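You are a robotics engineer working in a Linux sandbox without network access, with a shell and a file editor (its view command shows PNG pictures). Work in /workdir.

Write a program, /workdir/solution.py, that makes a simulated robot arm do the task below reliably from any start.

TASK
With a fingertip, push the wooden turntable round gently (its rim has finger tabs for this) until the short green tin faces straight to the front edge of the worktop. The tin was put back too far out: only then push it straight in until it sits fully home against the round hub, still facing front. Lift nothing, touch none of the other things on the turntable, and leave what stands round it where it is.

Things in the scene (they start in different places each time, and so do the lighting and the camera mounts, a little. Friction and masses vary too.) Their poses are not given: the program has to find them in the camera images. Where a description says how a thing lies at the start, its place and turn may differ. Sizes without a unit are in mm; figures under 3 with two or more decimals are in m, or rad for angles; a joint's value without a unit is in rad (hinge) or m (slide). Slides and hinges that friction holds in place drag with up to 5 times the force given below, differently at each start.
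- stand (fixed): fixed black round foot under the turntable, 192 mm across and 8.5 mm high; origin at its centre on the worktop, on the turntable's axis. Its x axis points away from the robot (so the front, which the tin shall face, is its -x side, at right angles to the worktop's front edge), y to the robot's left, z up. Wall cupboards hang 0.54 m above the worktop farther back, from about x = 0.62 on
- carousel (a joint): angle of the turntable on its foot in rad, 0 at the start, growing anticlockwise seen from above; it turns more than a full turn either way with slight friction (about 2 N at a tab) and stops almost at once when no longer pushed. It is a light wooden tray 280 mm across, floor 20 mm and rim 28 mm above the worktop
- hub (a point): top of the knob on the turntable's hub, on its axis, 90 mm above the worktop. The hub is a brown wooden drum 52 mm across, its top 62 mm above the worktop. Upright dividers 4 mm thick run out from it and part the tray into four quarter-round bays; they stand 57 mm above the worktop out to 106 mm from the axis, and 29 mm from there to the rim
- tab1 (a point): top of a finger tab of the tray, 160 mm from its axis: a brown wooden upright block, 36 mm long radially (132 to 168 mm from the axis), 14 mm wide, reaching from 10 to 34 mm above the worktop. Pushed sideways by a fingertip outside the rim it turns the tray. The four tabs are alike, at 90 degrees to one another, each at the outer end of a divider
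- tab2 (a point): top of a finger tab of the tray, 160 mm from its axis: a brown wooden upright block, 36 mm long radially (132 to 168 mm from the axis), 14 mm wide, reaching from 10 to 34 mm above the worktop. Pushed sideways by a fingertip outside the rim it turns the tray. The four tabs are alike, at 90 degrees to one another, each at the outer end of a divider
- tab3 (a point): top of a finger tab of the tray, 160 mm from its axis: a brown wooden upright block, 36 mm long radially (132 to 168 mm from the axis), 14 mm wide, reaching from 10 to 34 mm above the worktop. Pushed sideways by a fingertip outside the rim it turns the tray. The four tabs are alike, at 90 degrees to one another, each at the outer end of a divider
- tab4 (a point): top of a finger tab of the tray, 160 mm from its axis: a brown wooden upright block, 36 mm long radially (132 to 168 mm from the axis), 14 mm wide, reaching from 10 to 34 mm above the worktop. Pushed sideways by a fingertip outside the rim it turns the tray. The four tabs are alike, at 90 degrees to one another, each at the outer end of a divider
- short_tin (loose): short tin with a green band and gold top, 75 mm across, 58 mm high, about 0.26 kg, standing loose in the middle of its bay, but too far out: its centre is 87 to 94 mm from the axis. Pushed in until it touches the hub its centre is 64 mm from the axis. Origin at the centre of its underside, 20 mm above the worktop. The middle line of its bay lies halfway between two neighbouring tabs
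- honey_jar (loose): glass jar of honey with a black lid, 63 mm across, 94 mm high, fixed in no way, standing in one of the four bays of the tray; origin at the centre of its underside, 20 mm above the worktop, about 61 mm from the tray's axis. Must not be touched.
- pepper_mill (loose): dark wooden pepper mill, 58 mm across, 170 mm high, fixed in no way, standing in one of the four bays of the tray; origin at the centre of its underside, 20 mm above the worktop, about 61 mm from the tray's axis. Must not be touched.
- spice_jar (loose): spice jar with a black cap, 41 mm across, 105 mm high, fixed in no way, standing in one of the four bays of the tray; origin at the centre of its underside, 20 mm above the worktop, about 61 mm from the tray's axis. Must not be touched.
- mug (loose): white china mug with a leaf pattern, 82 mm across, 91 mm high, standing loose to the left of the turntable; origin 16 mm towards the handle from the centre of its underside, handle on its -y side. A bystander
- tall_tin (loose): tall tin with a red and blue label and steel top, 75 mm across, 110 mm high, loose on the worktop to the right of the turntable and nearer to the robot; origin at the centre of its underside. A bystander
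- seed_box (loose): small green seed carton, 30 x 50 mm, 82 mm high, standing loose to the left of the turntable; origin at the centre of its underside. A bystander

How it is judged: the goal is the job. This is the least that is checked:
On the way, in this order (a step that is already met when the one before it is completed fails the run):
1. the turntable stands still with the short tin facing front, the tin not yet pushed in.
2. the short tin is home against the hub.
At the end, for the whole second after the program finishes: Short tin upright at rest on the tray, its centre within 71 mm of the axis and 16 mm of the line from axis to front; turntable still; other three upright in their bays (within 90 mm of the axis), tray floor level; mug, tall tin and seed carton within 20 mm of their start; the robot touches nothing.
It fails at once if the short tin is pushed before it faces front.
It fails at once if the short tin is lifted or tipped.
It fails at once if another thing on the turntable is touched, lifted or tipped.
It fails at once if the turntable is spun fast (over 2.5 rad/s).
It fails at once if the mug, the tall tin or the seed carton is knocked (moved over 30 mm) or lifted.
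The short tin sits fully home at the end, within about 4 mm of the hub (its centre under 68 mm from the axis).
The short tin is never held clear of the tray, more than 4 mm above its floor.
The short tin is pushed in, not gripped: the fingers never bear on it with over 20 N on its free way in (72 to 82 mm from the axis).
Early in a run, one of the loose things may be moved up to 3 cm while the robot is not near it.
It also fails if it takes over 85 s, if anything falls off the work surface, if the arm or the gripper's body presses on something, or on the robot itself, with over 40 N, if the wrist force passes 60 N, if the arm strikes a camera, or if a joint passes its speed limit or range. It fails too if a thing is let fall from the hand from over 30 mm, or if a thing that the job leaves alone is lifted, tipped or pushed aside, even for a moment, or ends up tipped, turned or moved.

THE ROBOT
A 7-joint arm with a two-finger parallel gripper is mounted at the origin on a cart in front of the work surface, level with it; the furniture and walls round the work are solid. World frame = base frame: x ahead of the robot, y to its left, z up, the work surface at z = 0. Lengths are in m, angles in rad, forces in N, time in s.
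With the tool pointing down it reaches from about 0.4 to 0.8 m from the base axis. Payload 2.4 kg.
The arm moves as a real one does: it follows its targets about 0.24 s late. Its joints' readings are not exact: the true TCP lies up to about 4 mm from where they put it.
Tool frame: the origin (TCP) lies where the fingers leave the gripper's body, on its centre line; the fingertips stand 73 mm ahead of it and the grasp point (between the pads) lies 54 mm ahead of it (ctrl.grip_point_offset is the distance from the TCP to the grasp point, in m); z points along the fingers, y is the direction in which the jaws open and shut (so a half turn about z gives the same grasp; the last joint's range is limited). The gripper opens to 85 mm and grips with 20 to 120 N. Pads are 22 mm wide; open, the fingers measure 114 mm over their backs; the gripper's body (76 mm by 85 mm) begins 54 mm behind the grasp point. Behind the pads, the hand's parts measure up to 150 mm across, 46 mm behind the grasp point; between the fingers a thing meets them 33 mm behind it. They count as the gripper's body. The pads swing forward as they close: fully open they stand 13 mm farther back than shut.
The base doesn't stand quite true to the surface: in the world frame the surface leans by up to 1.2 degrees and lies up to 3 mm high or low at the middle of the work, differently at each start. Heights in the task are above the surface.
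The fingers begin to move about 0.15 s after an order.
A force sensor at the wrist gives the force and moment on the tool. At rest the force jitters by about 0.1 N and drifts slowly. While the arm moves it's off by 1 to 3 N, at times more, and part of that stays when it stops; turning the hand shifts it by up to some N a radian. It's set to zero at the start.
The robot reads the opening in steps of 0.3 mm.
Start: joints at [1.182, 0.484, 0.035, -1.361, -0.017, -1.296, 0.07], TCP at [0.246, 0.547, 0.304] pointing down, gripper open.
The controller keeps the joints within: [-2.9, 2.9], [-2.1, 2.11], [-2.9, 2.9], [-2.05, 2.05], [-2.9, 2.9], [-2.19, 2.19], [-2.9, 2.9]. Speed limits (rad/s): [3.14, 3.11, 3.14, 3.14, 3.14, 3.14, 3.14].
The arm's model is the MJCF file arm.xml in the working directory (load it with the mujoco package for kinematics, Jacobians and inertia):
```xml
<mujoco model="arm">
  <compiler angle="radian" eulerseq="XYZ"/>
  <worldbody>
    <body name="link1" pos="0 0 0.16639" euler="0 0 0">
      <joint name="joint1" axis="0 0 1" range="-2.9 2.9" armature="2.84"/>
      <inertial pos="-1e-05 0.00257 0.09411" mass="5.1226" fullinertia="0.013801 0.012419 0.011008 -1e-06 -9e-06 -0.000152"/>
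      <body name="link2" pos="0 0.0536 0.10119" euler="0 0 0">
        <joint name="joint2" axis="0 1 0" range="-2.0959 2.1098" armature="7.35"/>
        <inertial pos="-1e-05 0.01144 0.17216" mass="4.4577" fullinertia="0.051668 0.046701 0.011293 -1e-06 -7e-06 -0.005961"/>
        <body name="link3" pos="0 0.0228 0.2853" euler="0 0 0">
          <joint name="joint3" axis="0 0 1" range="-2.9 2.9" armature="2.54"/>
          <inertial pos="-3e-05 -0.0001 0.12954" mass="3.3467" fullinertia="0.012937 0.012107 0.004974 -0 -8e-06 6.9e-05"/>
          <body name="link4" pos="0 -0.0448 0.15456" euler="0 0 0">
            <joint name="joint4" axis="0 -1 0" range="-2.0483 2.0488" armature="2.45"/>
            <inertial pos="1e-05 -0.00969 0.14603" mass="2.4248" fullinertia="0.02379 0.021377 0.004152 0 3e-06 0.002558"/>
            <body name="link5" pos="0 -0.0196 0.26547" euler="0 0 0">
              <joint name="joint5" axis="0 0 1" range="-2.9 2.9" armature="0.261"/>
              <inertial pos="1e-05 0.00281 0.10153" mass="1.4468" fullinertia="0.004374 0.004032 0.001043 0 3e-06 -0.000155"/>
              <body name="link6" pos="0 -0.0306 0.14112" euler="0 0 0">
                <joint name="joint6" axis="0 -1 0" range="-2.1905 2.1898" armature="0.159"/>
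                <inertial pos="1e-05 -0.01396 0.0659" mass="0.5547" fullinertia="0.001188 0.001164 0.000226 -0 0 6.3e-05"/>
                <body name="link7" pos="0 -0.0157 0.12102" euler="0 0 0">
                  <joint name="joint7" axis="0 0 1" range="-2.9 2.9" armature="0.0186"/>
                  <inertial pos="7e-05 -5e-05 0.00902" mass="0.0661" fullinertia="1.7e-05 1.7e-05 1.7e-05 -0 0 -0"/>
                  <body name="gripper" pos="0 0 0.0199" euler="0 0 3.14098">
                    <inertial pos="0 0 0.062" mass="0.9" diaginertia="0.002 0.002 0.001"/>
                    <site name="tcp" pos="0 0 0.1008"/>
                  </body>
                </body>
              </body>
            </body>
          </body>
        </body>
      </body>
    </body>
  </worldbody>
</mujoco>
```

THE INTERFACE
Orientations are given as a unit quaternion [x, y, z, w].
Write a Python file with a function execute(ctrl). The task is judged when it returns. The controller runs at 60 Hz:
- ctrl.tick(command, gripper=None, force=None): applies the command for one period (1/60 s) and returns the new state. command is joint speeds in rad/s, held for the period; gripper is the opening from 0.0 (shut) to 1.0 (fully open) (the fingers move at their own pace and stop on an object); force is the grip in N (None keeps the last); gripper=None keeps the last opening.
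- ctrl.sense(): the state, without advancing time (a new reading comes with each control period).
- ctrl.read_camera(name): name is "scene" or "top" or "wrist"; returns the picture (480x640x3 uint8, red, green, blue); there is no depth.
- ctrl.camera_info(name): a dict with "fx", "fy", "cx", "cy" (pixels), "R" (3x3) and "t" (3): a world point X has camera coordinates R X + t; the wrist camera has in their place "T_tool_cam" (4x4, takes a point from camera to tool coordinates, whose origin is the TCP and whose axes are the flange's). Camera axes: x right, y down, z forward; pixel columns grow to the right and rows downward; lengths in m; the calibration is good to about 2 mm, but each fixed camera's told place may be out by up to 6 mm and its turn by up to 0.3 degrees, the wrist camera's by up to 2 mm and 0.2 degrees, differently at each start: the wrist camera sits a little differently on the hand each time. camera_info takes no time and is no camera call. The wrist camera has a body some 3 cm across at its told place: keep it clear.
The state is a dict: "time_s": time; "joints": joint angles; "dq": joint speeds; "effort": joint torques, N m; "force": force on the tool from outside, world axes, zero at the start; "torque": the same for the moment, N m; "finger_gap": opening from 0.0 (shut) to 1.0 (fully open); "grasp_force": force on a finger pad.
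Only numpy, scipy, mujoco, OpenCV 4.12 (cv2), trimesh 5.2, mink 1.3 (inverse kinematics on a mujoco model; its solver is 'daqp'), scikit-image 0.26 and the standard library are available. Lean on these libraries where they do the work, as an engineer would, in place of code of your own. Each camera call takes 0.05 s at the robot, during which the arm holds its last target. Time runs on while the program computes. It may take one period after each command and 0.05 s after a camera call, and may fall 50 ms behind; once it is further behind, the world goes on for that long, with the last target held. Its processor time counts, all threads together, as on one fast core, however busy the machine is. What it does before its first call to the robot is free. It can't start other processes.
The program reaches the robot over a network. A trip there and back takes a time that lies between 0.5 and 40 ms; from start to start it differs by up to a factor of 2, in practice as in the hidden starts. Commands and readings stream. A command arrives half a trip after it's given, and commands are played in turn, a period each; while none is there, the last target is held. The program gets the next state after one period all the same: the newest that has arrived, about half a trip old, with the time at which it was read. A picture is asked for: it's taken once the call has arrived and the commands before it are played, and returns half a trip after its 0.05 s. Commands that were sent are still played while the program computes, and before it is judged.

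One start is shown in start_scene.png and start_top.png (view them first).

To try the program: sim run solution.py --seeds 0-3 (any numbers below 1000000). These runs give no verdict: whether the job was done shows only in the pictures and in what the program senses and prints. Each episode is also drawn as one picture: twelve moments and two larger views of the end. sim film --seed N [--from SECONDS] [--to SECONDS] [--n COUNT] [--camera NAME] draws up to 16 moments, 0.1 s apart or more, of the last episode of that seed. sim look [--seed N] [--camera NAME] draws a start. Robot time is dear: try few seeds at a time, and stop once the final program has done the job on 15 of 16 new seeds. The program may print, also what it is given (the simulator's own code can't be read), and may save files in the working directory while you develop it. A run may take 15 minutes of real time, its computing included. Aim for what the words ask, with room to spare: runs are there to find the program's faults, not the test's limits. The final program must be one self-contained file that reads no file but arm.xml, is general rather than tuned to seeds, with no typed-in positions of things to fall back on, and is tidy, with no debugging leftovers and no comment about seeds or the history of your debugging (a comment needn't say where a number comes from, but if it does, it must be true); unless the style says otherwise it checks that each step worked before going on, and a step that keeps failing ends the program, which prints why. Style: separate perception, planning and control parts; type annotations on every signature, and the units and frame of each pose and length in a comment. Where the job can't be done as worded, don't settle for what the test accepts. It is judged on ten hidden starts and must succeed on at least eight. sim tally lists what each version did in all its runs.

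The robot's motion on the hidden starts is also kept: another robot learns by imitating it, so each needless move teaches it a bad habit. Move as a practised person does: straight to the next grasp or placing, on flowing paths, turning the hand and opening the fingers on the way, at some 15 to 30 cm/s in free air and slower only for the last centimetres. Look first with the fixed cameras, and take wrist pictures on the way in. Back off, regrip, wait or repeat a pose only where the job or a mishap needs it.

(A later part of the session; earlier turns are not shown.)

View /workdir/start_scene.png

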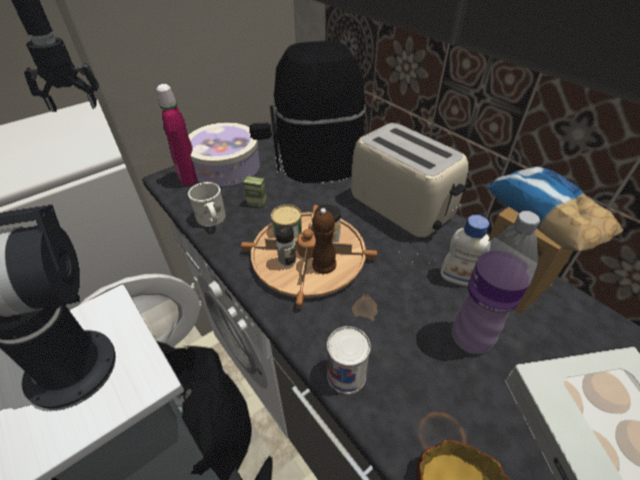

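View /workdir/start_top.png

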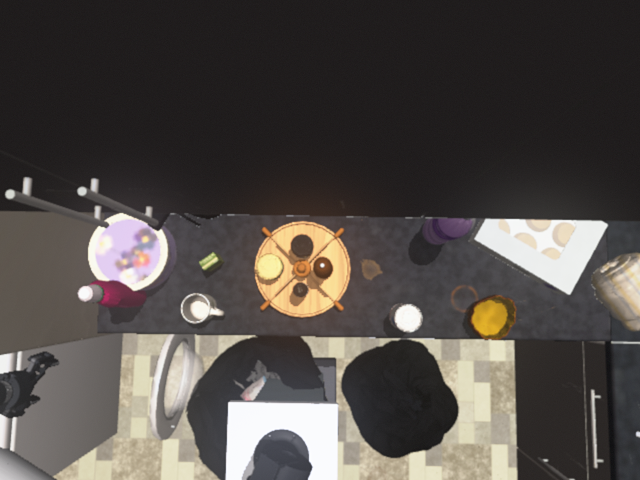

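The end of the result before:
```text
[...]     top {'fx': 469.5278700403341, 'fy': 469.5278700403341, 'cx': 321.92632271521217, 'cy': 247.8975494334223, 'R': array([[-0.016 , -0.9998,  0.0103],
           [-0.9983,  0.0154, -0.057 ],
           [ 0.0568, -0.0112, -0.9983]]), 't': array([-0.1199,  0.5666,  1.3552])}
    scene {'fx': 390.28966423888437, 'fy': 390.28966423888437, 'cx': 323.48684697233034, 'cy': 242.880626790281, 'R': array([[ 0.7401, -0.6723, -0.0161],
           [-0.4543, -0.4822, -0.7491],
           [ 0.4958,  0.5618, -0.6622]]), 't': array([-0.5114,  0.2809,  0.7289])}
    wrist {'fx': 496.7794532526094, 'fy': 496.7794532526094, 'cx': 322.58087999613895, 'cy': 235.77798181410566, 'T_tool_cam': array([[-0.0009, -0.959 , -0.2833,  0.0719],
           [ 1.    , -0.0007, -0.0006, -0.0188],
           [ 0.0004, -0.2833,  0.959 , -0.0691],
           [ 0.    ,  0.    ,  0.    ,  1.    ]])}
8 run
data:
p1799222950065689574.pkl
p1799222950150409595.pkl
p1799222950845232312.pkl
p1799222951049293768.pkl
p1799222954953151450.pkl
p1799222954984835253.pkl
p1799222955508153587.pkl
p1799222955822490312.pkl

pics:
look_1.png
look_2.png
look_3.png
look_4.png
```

```bash
cd /workdir; cat > dev/view.py <<'E'
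import pickle,glob,cv2,numpy as np
fs=sorted(glob.glob('data/p*.pkl'))
def ortho(img,info,z,x0=.25,x1=.75,y0=-.45,y1=.40,res=.001):
    xs=np.arange(x1,x0,-res); ys=np.arange(y1,y0,-res)
    X,Y=np.meshgrid(xs,ys,indexing='ij')
    P=np.stack([X,Y,np.full_like(X,z)],-1)@np.array(info['R']).T+info['t']
    u=P[...,0]/P[...,2]*info['fx']+info['cx']; v=P[...,1]/P[...,2]*info['fy']+info['cy']
    return cv2.remap(img,u.astype('f4'),v.astype('f4'),cv2.INTER_CUBIC)
T=[];S=[]
for f in fs:
    d=pickle.load(open(f,'rb'))
    T.append(ortho(d['top'],d['top_info'],.028)); S.append(cv2.resize(d['scene'][160:360,210:430],None,fx=2.2,fy=2.2,interpolation=cv2.INTER_CUBIC))
    for n in('top','scene'):
        i=d[n+'_info'];print(n,(-np.array(i['R']).T@i['t']).round(3),end=' ')
    print()
cv2.imwrite('pics/T.png',np.vstack([np.hstack(T[i:i+2]) for i in range(0,8,2)])[...,::-1])
cv2.imwrite('pics/S.png',np.vstack([np.hstack(S[i:i+4]) for i in range(0,8,4)])[...,::-1])
E
python dev/view.py
```

View /workdir/pics/T.png

View /workdir/pics/S.png

```text
top [ 0.472 -0.116  1.409] scene [ 0.156 -0.606  0.698] 
top [ 0.521 -0.098  1.39 ] scene [ 0.193 -0.594  0.708] 
top [ 0.48  -0.127  1.417] scene [ 0.158 -0.623  0.698] 
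top [ 0.499 -0.105  1.396] scene [ 0.165 -0.621  0.696] 
top [ 0.476 -0.126  1.415] scene [ 0.172 -0.598  0.691] 
top [ 0.517 -0.097  1.389] scene [ 0.185 -0.589  0.732] 
top [ 0.503 -0.125  1.42 ] scene [ 0.193 -0.588  0.73 ] 
top [ 0.487 -0.113  1.386] scene [ 0.145 -0.618  0.685]
```

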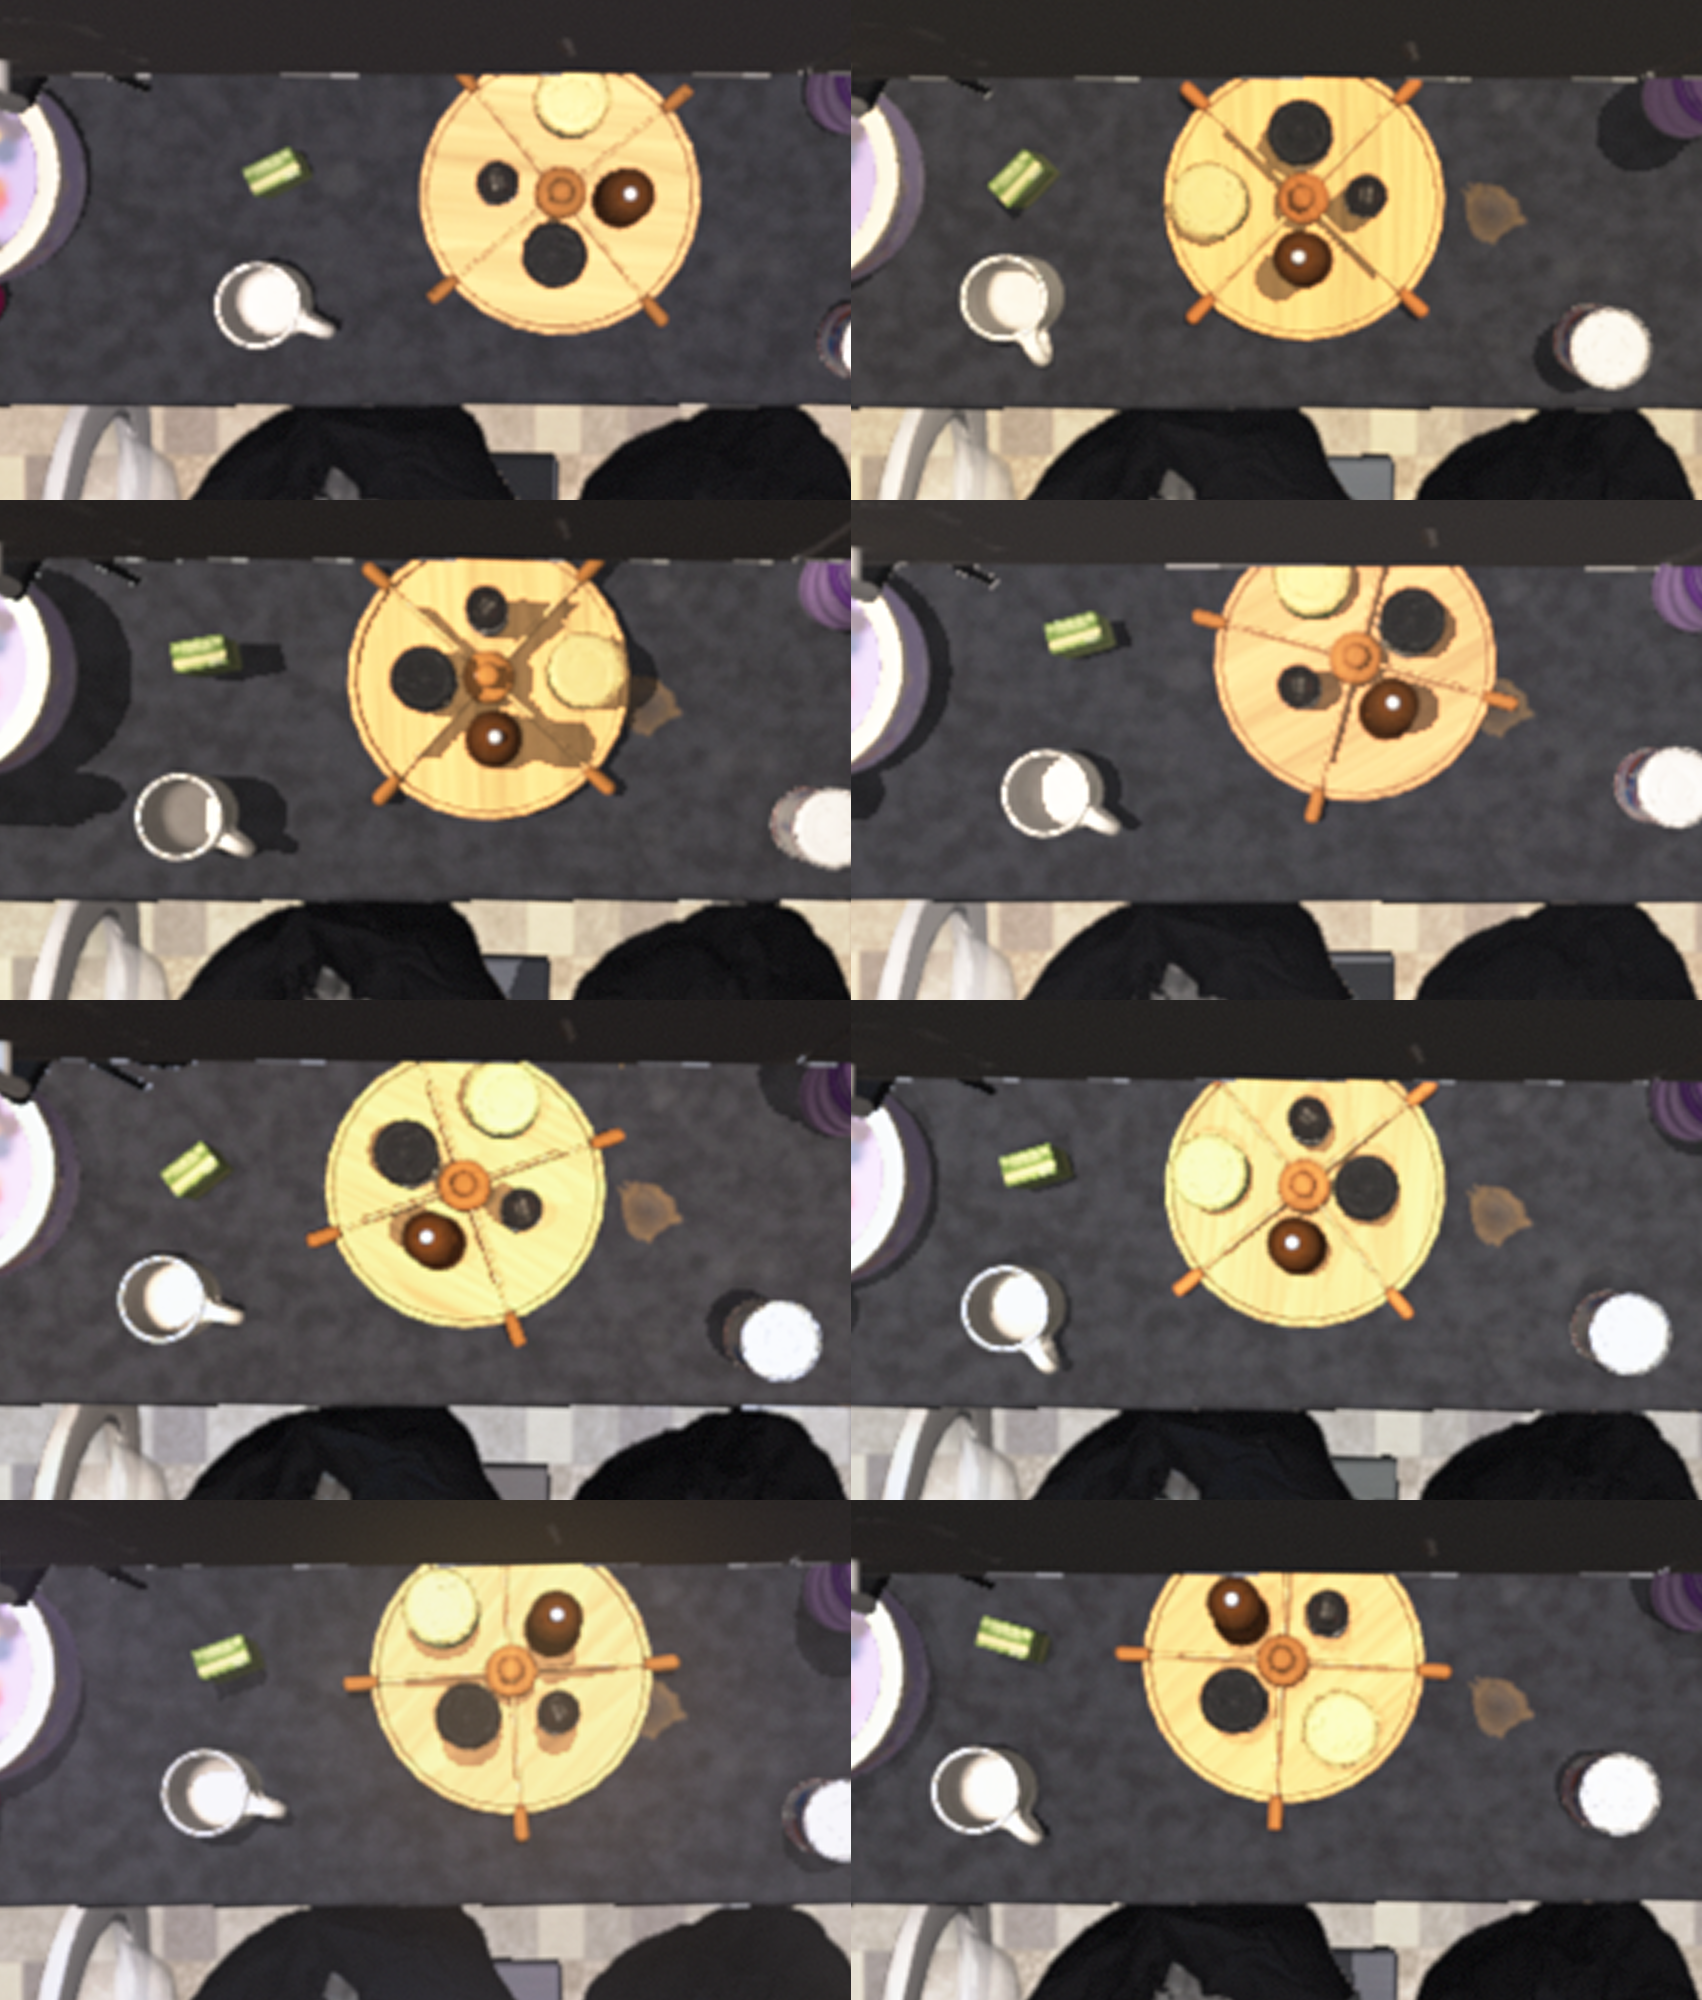

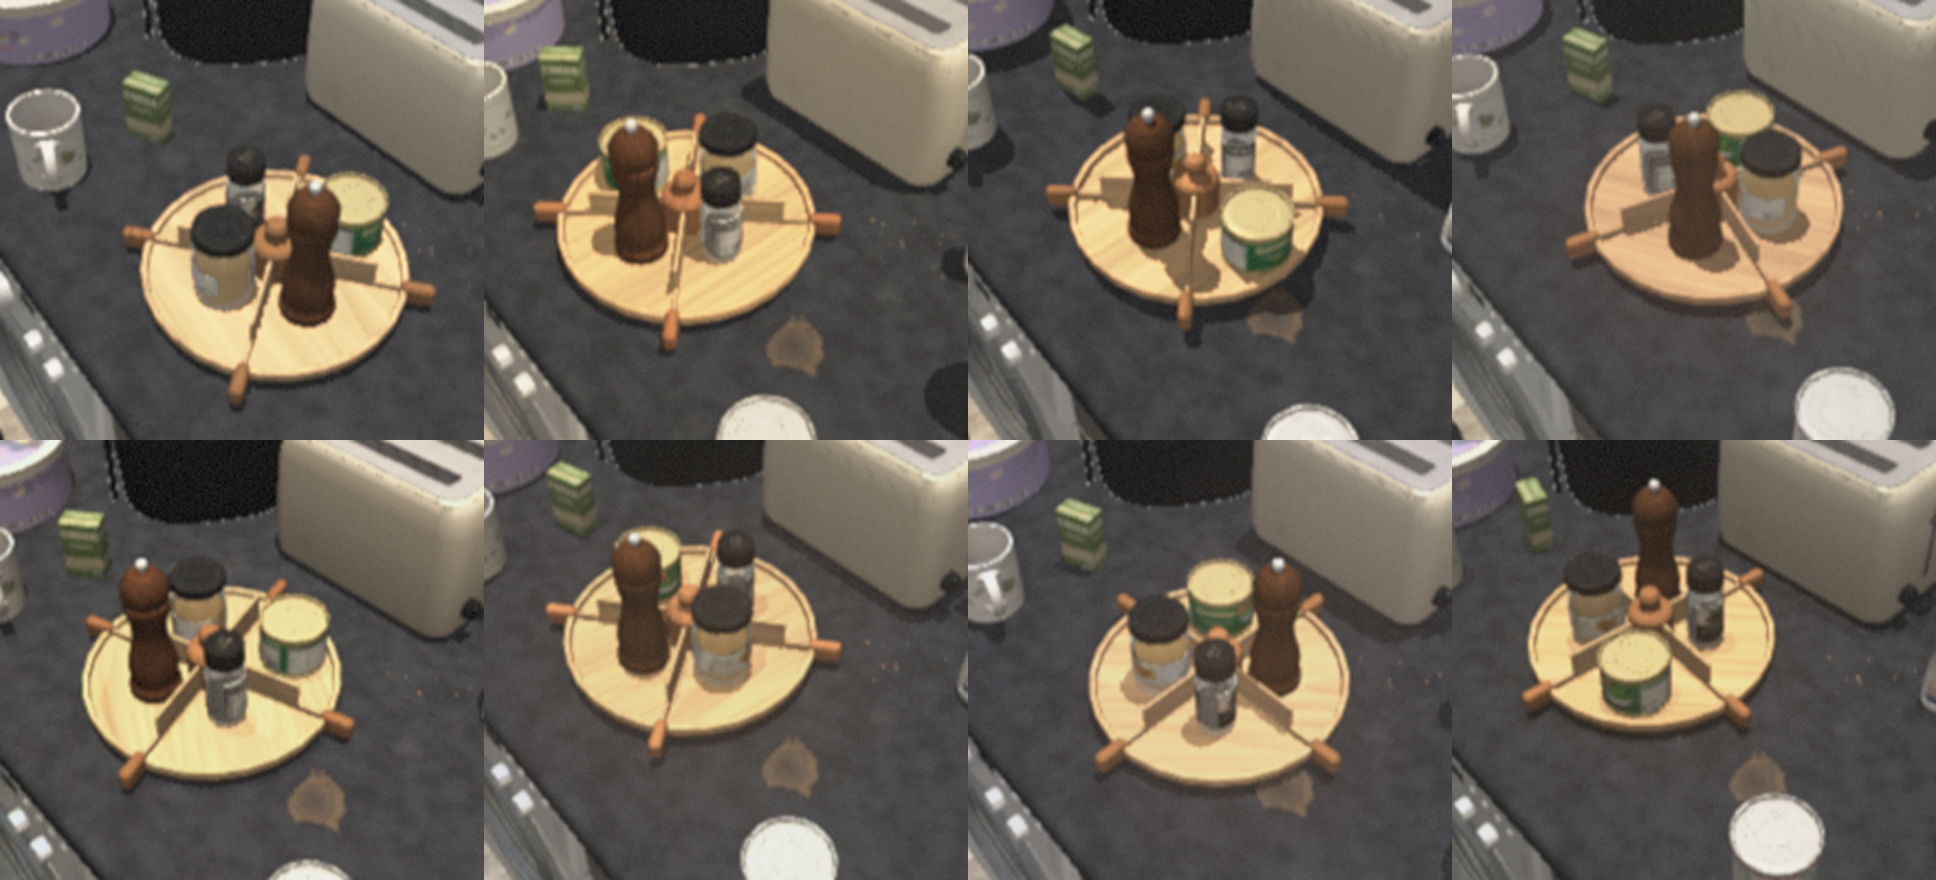

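```bash
cd /workdir; cat > dev/view2.py <<'E'
import pickle,glob,cv2,numpy as np
exec(open('dev/view.py').read().split('T=[]')[0])
d=pickle.load(open(fs[0],'rb'))
o=ortho(d['scene'],d['scene_info'],0,x0=.3,x1=1.0,y0=-.65,y1=.5)
for x in np.arange(.3,1.01,.1):
    r=int((1.0-x)*1000); cv2.line(o,(0,r),(1150,r),(0,255,0),1); cv2.putText(o,f'{x:.1f}',(0,r-2),0,.5,(255,255,0))
for y in np.arange(-.6,.5,.1):
    c=int((.5-y)*1000); cv2.line(o,(c,0),(c,700),(0,255,0),1); cv2.putText(o,f'{y:.1f}',(c,690),0,.5,(255,255,0))
cv2.imwrite('pics/O.png',(255*(o/255.)**.7).astype('u1')[...,::-1])
cv2.imwrite('pics/S.png',cv2.resize(d['scene'],None,fx=2,fy=2,interpolation=cv2.INTER_CUBIC)[...,::-1])
E
python dev/view2.py
```

View /workdir/pics/O.png

View /workdir/pics/S.png

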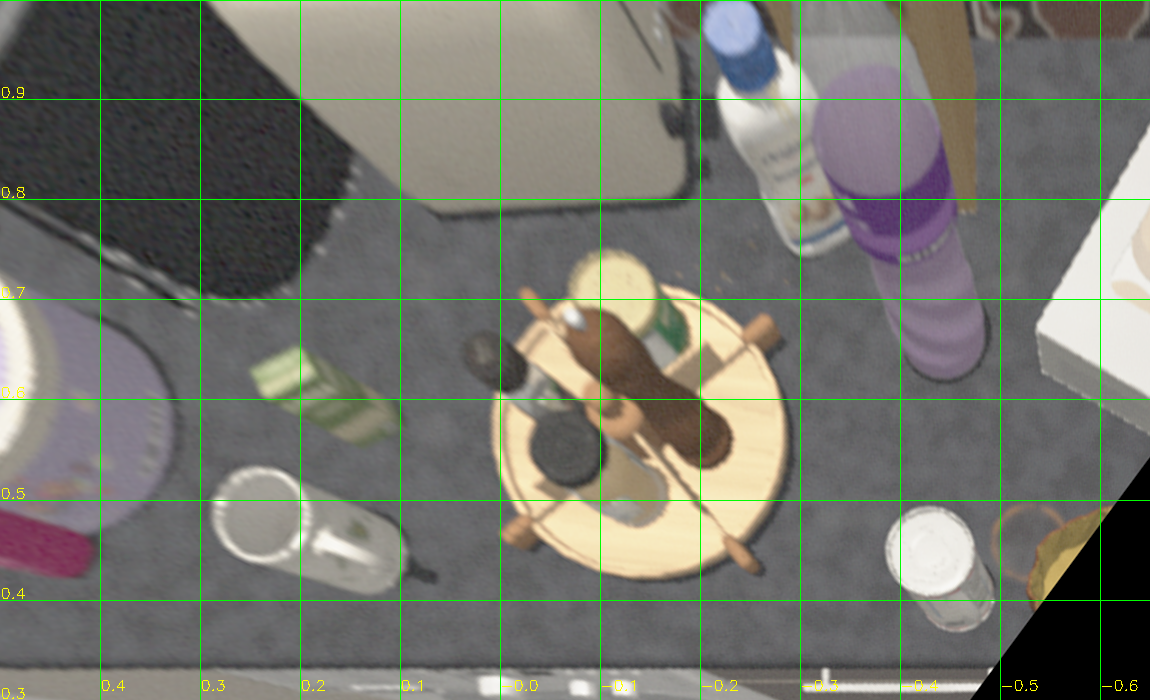

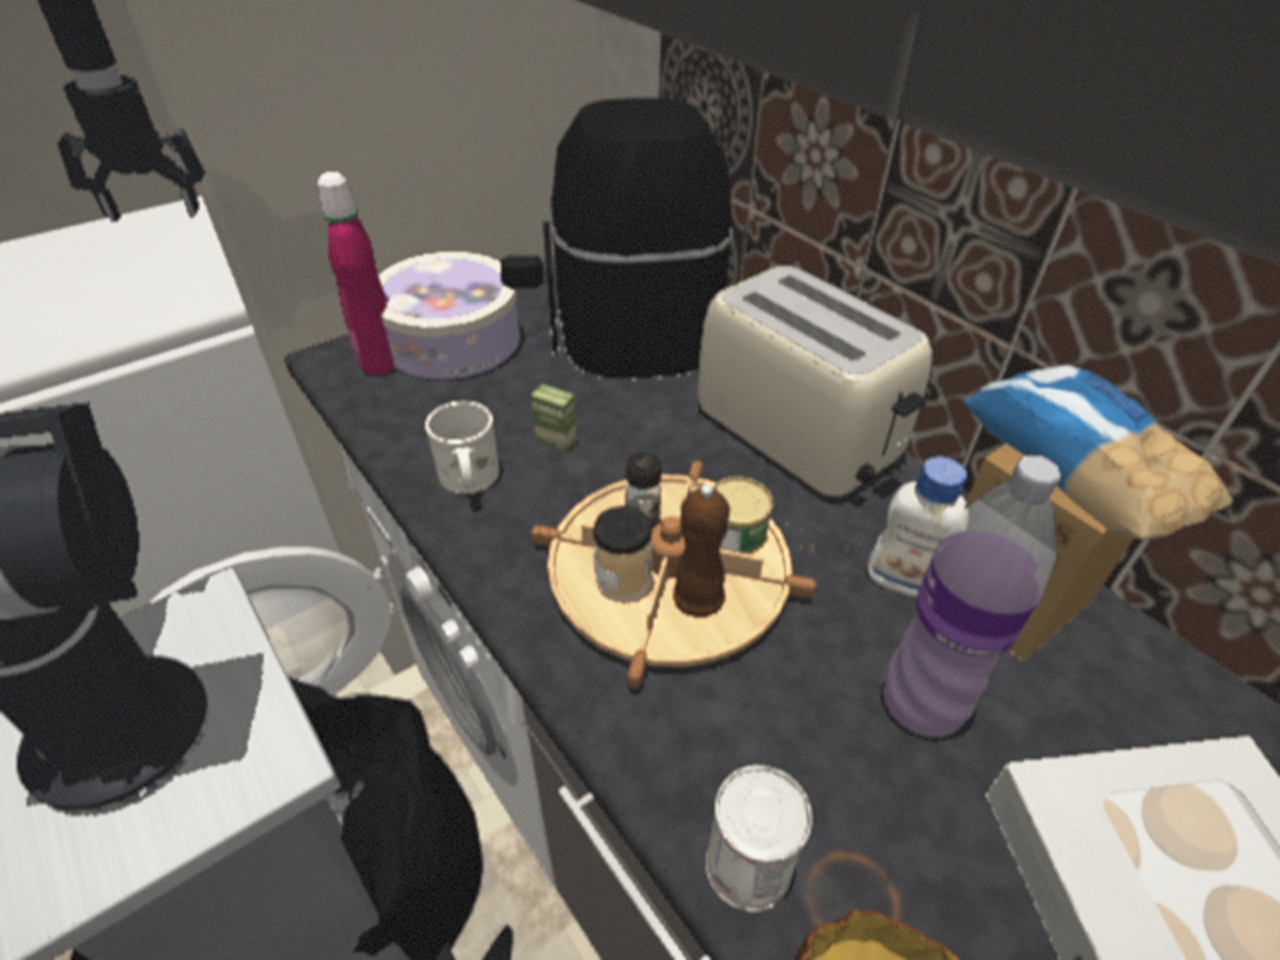

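```bash
cd /workdir; cat > dev/reach.py <<'E'
import mujoco,numpy as np
from scipy.optimize import least_squares
from scipy.spatial.transform import Rotation as Ro
np.set_printoptions(precision=3,suppress=True,linewidth=150)
m=mujoco.MjModel.from_xml_path('arm.xml');d=mujoco.MjData(m)
def fk(q):
    d.qpos[:]=q;mujoco.mj_kinematics(m,d);R=d.site_xmat[0].reshape(3,3).copy();return d.site_xpos[0]+R[:,2]*.073,R
q0=np.array([1.182,0.484,0.035,-1.361,-0.017,-1.296,0.07]);print(fk(q0))
def Rz(psi,lean=0):
    x=np.array([-np.cos(psi),-np.sin(psi),0]);z=np.array([0,0,-1.]);R=np.c_[x,np.cross(z,x),z]
    return Ro.from_rotvec([0,-lean,0]).as_matrix()@R
for p,lean in(([.39,-.03,.016],0),([.39,-.1,.016],0),([.40,-.03,.045],0),([.40,-.03,.045],.09),([.42,-.1,.016],0)):
  print(p,lean)
  for q3 in(-1.2,-.9,-.6,-.3,0,.3,.6,.9,1.2):
    def f(x):
        q=np.insert(x,2,q3);P,R=fk(q);return np.r_[P-p,.3*Ro.from_matrix(R@Rz(0,lean).T).as_rotvec()]
    r=least_squares(f,[-q3*.8,.4,-2,0,-.7,0]);q=np.insert(r.x,2,q3);fk(q);print('  ',q,round(r.cost,6),'elbow',d.xpos[4])
E
python dev/reach.py
```

```text
(array([0.246, 0.547, 0.231]), array([[ 0.41 ,  0.912,  0.   ],
       [ 0.912, -0.41 ,  0.001],
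       [ 0.001,  0.   , -1.   ]]))
[0.39, -0.03, 0.016] 0
   [ 0.775  1.11  -1.2   -1.923  1.22  -1.095  2.168] 0.0 elbow [0.226 0.306 0.501]
   [ 0.67   0.812 -0.9   -1.962  0.886 -0.824  2.404] 0.0 elbow [0.201 0.221 0.596]
   [ 0.49   0.609 -0.6   -2.023  0.546 -0.671  2.676] 0.0 elbow [0.185 0.143 0.643]
   [ 0.263  0.479 -0.3   -2.097  0.244 -0.598  2.934] 0.0 elbow [0.176 0.082 0.664]
   [ 0.011  0.398  0.    -2.174 -0.    -0.57  -3.13 ] 0.0 elbow [0.17  0.033 0.673]
   [-0.248  0.351  0.3   -2.249 -0.191 -0.565 -2.945] 0.0 elbow [ 0.167 -0.008  0.676]
   [-0.503  0.331  0.6   -2.317 -0.344 -0.576 -2.779] 0.0 elbow [ 0.165 -0.046  0.675]
   [-0.749  0.34   0.9   -2.376 -0.478 -0.604 -2.616] 0.0 elbow [ 0.165 -0.087  0.671]
   [-0.98   0.393  1.2   -2.424 -0.618 -0.664 -2.439] 0.0 elbow [ 0.165 -0.139  0.658]
[0.39, -0.1, 0.016] 0
   [ 0.587  1.122 -1.2   -1.893  1.219 -1.107  2.006] 0.0 elbow [0.281 0.26  0.496]
   [ 0.484  0.829 -0.9   -1.931  0.887 -0.84   2.235] 0.0 elbow [0.243 0.183 0.591]
   [ 0.307  0.627 -0.6   -1.992  0.55  -0.687  2.501] 0.0 elbow [0.215 0.109 0.639]
   [ 0.083  0.496 -0.3   -2.066  0.247 -0.612  2.756] 0.0 elbow [0.194 0.05  0.661]
   [-0.166  0.415  0.    -2.144  0.    -0.583 -3.307] 0.0 elbow [0.18  0.002 0.67 ]
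   [-0.423  0.368  0.3   -2.219 -0.196 -0.579 -3.119] 0.0 elbow [ 0.169 -0.039  0.673]
   [-0.677  0.35   0.6   -2.287 -0.355 -0.591 -2.949] 0.0 elbow [ 0.161 -0.079  0.672]
   [-0.922  0.363  0.9   -2.347 -0.496 -0.623 -2.782] 0.0 elbow [ 0.153 -0.121  0.666]
   [-1.153  0.423  1.2   -2.396 -0.644 -0.691 -2.602] 0.0 elbow [ 0.144 -0.175  0.652]
[0.4, -0.03, 0.045] 0
   [ 0.779  1.032 -1.2   -1.888  1.116 -1.098  2.248] 0.0 elbow [0.211 0.293 0.529]
   [ 0.675  0.745 -0.9   -1.93   0.777 -0.86   2.5  ] 0.0 elbow [0.182 0.208 0.615]
   [ 0.494  0.551 -0.6   -1.991  0.457 -0.735  2.759] 0.0 elbow [0.165 0.134 0.656]
   [ 0.264  0.427 -0.3   -2.061  0.196 -0.68   2.979] 0.0 elbow [0.155 0.077 0.673]
   [ 0.011  0.349  0.    -2.133 -0.    -0.66  -3.13 ] 0.0 elbow [0.15  0.033 0.681]
   [-0.248  0.301  0.3   -2.202 -0.144 -0.656 -2.987] 0.0 elbow [ 0.147 -0.003  0.684]
   [-0.504  0.277  0.6   -2.266 -0.255 -0.661 -2.86 ] 0.0 elbow [ 0.146 -0.035  0.684]
   [-0.75   0.277  0.9   -2.321 -0.349 -0.676 -2.733] 0.0 elbow [ 0.146 -0.069  0.681]
   [-0.983  0.31   1.2   -2.368 -0.451 -0.71  -2.588] 0.0 elbow [ 0.147 -0.111  0.674]
[0.4, -0.03, 0.045] 0.09
   [ 0.806  0.986 -1.2   -1.958  1.183 -1.007  2.185] 0.0 elbow [0.194 0.29  0.545]
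   [ 0.697  0.694 -0.9   -1.999  0.832 -0.751  2.446] 0.0 elbow [0.164 0.2   0.628]
   [ 0.508  0.502 -0.6   -2.062  0.491 -0.619  2.725] 0.0 elbow [0.146 0.127 0.665]
   [ 0.271  0.381 -0.3   -2.134  0.209 -0.561  2.966] 0.0 elbow [0.137 0.073 0.681]
   [ 0.012  0.305  0.    -2.208 -0.002 -0.539 -3.128] 0.0 elbow [0.132 0.033 0.687]
   [-0.253  0.257  0.3   -2.278 -0.154 -0.533 -2.977] 0.0 elbow [0.129 0.001 0.69 ]
   [-0.512  0.229  0.6   -2.342 -0.267 -0.535 -2.846] 0.0 elbow [ 0.128 -0.027  0.69 ]
   [-0.761  0.22   0.9   -2.397 -0.358 -0.544 -2.72 ] 0.0 elbow [ 0.128 -0.055  0.689]
   [-0.998  0.236  1.2   -2.443 -0.451 -0.567 -2.581] 0.0 elbow [ 0.128 -0.088  0.685]
[0.42, -0.1, 0.016] 0
   [ 0.57   1.152 -1.2   -1.815  1.217 -1.138  2.055] 0.0 elbow [0.292 0.258 0.485]
   [ 0.471  0.872 -0.9   -1.853  0.89  -0.882  2.267] 0.0 elbow [0.258 0.186 0.578]
   [ 0.303  0.673 -0.6   -1.913  0.557 -0.728  2.519] 0.0 elbow [0.231 0.114 0.627]
   [ 0.088  0.541 -0.3   -1.986  0.254 -0.65   2.767] 0.0 elbow [0.211 0.052 0.651]
   [-0.154  0.458  0.    -2.065 -0.    -0.618 -3.295] 0.0 elbow [0.197 0.001 0.662]
   [-0.407  0.413  0.3   -2.141 -0.207 -0.615 -3.102] 0.0 elbow [ 0.186 -0.044  0.665]
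   [-0.658  0.398  0.6   -2.211 -0.38  -0.631 -2.924] 0.0 elbow [ 0.178 -0.087  0.663]
   [-0.9    0.419  0.9   -2.272 -0.537 -0.672 -2.75 ] 0.0 elbow [ 0.169 -0.135  0.655]
   [-1.127  0.496  1.2   -2.322 -0.701 -0.758 -2.564] 0.0 elbow [ 0.16  -0.196  0.635]
```

```bash
cd /workdir; cat > solution.py <<'E'
"""Turn the turntable by its tabs until the short tin faces front, then push the tin home.

Lengths are in m, angles in rad, forces in N and times in s. "World" is the robot's base frame.
A "bearing" is an angle round the turntable's axis: 0 at the front (world -x), growing
anticlockwise seen from above.
"""
from __future__ import annotations

from collections import deque
from dataclasses import dataclass, replace
from typing import Any

import cv2
import mink
import mujoco
import numpy as np
from scipy.ndimage import gaussian_filter1d
from scipy.optimize import least_squares
from scipy.spatial.transform import Rotation

Array = np.ndarray
QUARTER = np.pi / 2

# Sizes of the things (m). Radii of places count from the turntable's axis, heights from the worktop.
RIM_RADIUS, RIM_HEIGHT = 0.140, 0.028
TAB_HEIGHT, TAB_HALF_WIDTH = 0.034, 0.007
HUB_RADIUS = 0.026
TIN_RADIUS, TIN_HEIGHT = 0.0375, 0.078
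TIN_START, TIN_HOME = 0.0905, 0.064
JAR_PLACE = 0.061
MILL_RADIUS, MILL_HEIGHT = 0.029, 0.190
JAR_RADIUS, JAR_HEIGHT = 0.0315, 0.125  # encloses both the honey jar and the spice jar


class StepFailed(Exception):
    """A step of the job did not work; the message says why."""


def wrap(angle: float, period: float = 2 * np.pi) -> float:
    """The equivalent of an angle (rad) that lies nearest to zero."""
    return (angle + period / 2) % period - period / 2


def around(centre: Array, bearing: Array | float, radius: Array | float, height: float) -> Array:
    """World points (m) at bearings (rad), radii (m) and a height (m) from a world point (m)."""
    bearing, radius = np.broadcast_arrays(bearing, radius)
    offset = [-radius * np.cos(bearing), -radius * np.sin(bearing), np.full(radius.shape, height)]
    return centre + np.stack(offset, axis=-1)


@dataclass(frozen=True)
class Tray:
    """What is known about the turntable."""

    centre: Array  # where its axis meets the worktop, world, m
    bay: float  # bearing of the middle line of the tin's bay, rad
    mill_bay: int  # the pepper mill's bay, in quarter turns anticlockwise from the tin's

    def polar(self, point: Array) -> tuple[float, float]:
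        """Bearing (rad) and distance from the axis (m) of a world point (m)."""
        dx, dy = self.centre[:2] - point[:2]
        return float(np.arctan2(dy, dx)), float(np.hypot(dx, dy))


# ------------------------------------------------------------------------------------ perception

@dataclass(frozen=True)
class View:
    """A picture with the camera's geometry: a world point X (m) is at R X + t in the camera."""

    image: Array  # rows x columns x RGB
    intrinsics: Array  # 3x3, pixels
    R: Array
    t: Array

    @property
    def eye(self) -> Array:
        """The camera's place, world, m."""
        return -self.R.T @ self.t

    def colours(self, points: Array) -> Array:
        """RGB seen at a 2-D grid of world points (m); NaN outside the picture."""
        pixels = (points @ self.R.T + self.t) @ self.intrinsics.T
        pixels = (pixels[..., :2] / pixels[..., 2:]).astype(np.float32)
        colours = cv2.remap(self.image, pixels, None, cv2.INTER_LINEAR).astype(np.float32)
        last = np.array(self.image.shape[1::-1]) - 2
        colours[((pixels < 1) | (pixels > last)).any(axis=-1)] = np.nan
        return colours


def warmth(colours: Array) -> Array:
    """Red minus blue: high on wood, near zero on the grey worktop and on the black hand."""
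    return colours[..., 0] - colours[..., 2]


def fit_circle(points: Array, centre: Array, radius: float, tolerance: float,
               free_radius: bool) -> tuple[Array, float, int]:
    """Robust circle through world points (m) from a guess: centre xy (m), radius (m), inliers."""
    def misfit(circle: Array) -> Array:
        size = circle[2] if free_radius else radius
        return np.linalg.norm(points[:, :2] - circle[:2], axis=1) - size

    circle = np.append(centre[:2], radius) if free_radius else centre[:2]
    for scale in (4 * tolerance, tolerance / 2):
        circle = least_squares(misfit, circle, loss="cauchy", f_scale=scale, x_scale=0.001,
                               max_nfev=15).x
    inliers = int(np.sum(np.abs(misfit(circle)) < tolerance))
    return circle[:2], float(circle[2]) if free_radius else radius, inliers


def rim_points(view: View, centre: Array, search: float) -> Array:
    """World points (m) where wood gives way to worktop, within `search` (m) of the expected rim."""
    bearings = np.radians(np.arange(0, 360, 2.0))
    radii = RIM_RADIUS + np.arange(-search, search, 0.0005)
    colours = view.colours(around(centre, bearings[:, None], radii, RIM_HEIGHT))
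    fall = np.nan_to_num(-gaussian_filter1d(colours[..., 0], 2.0, axis=1, order=1, mode="nearest"))
    edge = np.clip(fall.argmax(axis=1), 8, len(radii) - 9)
    rays = np.arange(len(bearings))
    inside, outside = colours[rays, edge - 6], colours[rays, edge + 8]
    good = (warmth(inside) > 30) & (outside[:, 0] < 0.55 * inside[:, 0])
    return around(centre, bearings[good], radii[edge[good]], RIM_HEIGHT)


def tab_bearing(view: View, centre: Array) -> float:
    """Bearing (rad) of the tabs, up to a quarter turn, round a centre (world, m)."""
    step = np.radians(0.25)
    bearings = np.arange(1440) * step
    radii = RIM_RADIUS + np.linspace(0.008, 0.022, 8)
    wood = warmth(view.colours(around(centre, bearings[:, None], radii, TAB_HEIGHT))).mean(axis=1)
    wood = gaussian_filter1d(wood, 1.5, mode="wrap")
    half = round(TAB_HALF_WIDTH / radii.mean() / step)
    # A tab is a strip of wood with worktop on both sides.
    beside = np.maximum(np.roll(wood, 2 * half), np.roll(wood, -2 * half))
    strip = np.clip(np.nan_to_num(wood - beside), 0, None).reshape(4, -1).sum(axis=0)
    peak = int(gaussian_filter1d(strip, half / 2, mode="wrap").argmax())
    if strip[peak] < 30:
        raise StepFailed("no tab of the turntable is in sight")
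    window = np.arange(peak - 2 * half, peak + 2 * half + 1)
    weight = np.clip(strip.take(window, mode="wrap") / strip[peak], 0.3, 0.7) - 0.3
    return float(np.average(window, weights=weight) * step)


def find_tray(view: View) -> Tray:
    """Find the turntable and tell its bays apart in the top camera's picture."""
    cell = 0.004
    x, y = np.meshgrid(np.arange(0.25, 0.9, cell), np.arange(-0.7, 0.7, cell), indexing="ij")
    plane = np.stack([x, y, np.full_like(x, RIM_HEIGHT)], axis=-1)  # all that is in reach, world, m
    colours = np.nan_to_num(view.colours(plane))
    wood = ((warmth(colours) > 40) & (colours[..., 0] > 110)).astype(np.float32)
    distance = np.hypot(*np.mgrid[-42:43, -42:43]) * cell - RIM_RADIUS
    ring = -np.sign(distance) * (np.abs(distance) < 0.02)
    match = cv2.filter2D(wood, -1, ring.astype(np.float32), borderType=cv2.BORDER_CONSTANT)
    centre = plane.reshape(-1, 3)[match.argmax()] * [1, 1, 0]

    points = rim_points(view, centre, 0.014)
    if len(points) < 60:
        raise StepFailed("the top camera does not show the turntable")
    centre[:2], _, _ = fit_circle(points, centre, RIM_RADIUS, 0.002, free_radius=False)

    # Near the hub three bays show a dark lid or the dark brown mill; the tin's bay is bright.
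    bays = tab_bearing(view, centre) + QUARTER * (np.arange(4) + 0.5)
    fan, radii = np.linspace(-0.2, 0.2, 7)[:, None], np.linspace(0.046, 0.060, 6)
    tones = np.array([np.median(view.colours(around(centre, bay + fan, radii, 0.11)), axis=(0, 1))
                      for bay in bays])
    *others, tin = np.argsort(tones[:, 1])
    if tones[tin, 1] < 1.3 * tones[others[-1], 1]:
        raise StepFailed("cannot tell which bay holds the short tin")
    mill = max(others, key=lambda bay: warmth(tones[bay]))
    return Tray(centre, wrap(bays[tin]), int(mill - tin) % 4)
E
cat > dev/t_top.py <<'E'
import sys,pickle,glob,time;sys.path.insert(0,'.')
from solution import *
import solution as S
np.set_printoptions(precision=4,suppress=True)
def mk(img,i): return View(img,np.array([[i['fx'],0,i['cx']],[0,i['fy'],i['cy']],[0,0,1]]),np.array(i['R']),np.array(i['t']))
for f in sorted(glob.glob('data/p*.pkl')):
    d=pickle.load(open(f,'rb'));v=mk(d['top'],d['top_info'])
    t=time.process_time();T=find_tray(v);t=time.process_time()-t
    p=rim_points(v,T.centre,.012)
    # front edge direction
    x,y=np.meshgrid(np.arange(.31,.38,.0005),np.r_[np.arange(.22,.38,.005),np.arange(-.66,-.6,.005)])
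    g=gaussian_filter1d(v.colours(np.stack([x,y,0*x],-1)).mean(-1),2,axis=1,order=1);e=x[0][g.argmin(1)]
    print(T.centre,round(np.degrees(T.bay),1),T.mill_bay,round(t,3),len(p),fit_circle(p,T.centre,.14,.002,True),np.median(e[:32]),np.median(e[32:]))
E
python dev/t_top.py
```

```text
[ 0.556  -0.1594  0.    ] 174.2 3 0.012 151 (array([ 0.5565, -0.1593]), 0.14058941759604957, 140) 0.34225000000000005 0.343
[ 0.5506 -0.0528  0.    ] -88.5 1 0.009 151 (array([ 0.5507, -0.0529]), 0.14032368992751923, 139) 0.3385 0.339
[ 0.5708 -0.088   0.    ] 92.4 3 0.009 149 (array([ 0.5715, -0.0881]), 0.1409143991935773, 137) 0.34600000000000003 0.34700000000000003
[ 0.5895 -0.1037  0.    ] -150.5 2 0.01 128 (array([ 0.5904, -0.1037]), 0.14093098879396881, 123) 0.34550000000000003 0.343
[ 0.5627 -0.0649  0.    ] 154.1 2 0.01 158 (array([ 0.5627, -0.0648]), 0.14001797269113478, 147) 0.34225000000000005 0.3405
[ 0.563  -0.0535  0.    ] -95.9 1 0.01 136 (array([ 0.563 , -0.0535]), 0.1400869840218267, 131) 0.338 0.3335
[ 0.5768 -0.111   0.    ] -131.2 3 0.012 131 (array([ 0.5773, -0.111 ]), 0.14067905022831237, 125) 0.3415 0.3425
[ 0.5874 -0.0322  0.    ] 41.8 2 0.009 126 (array([ 0.5883, -0.0322]), 0.1409122392189484, 120) 0.343 0.34600000000000003
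```

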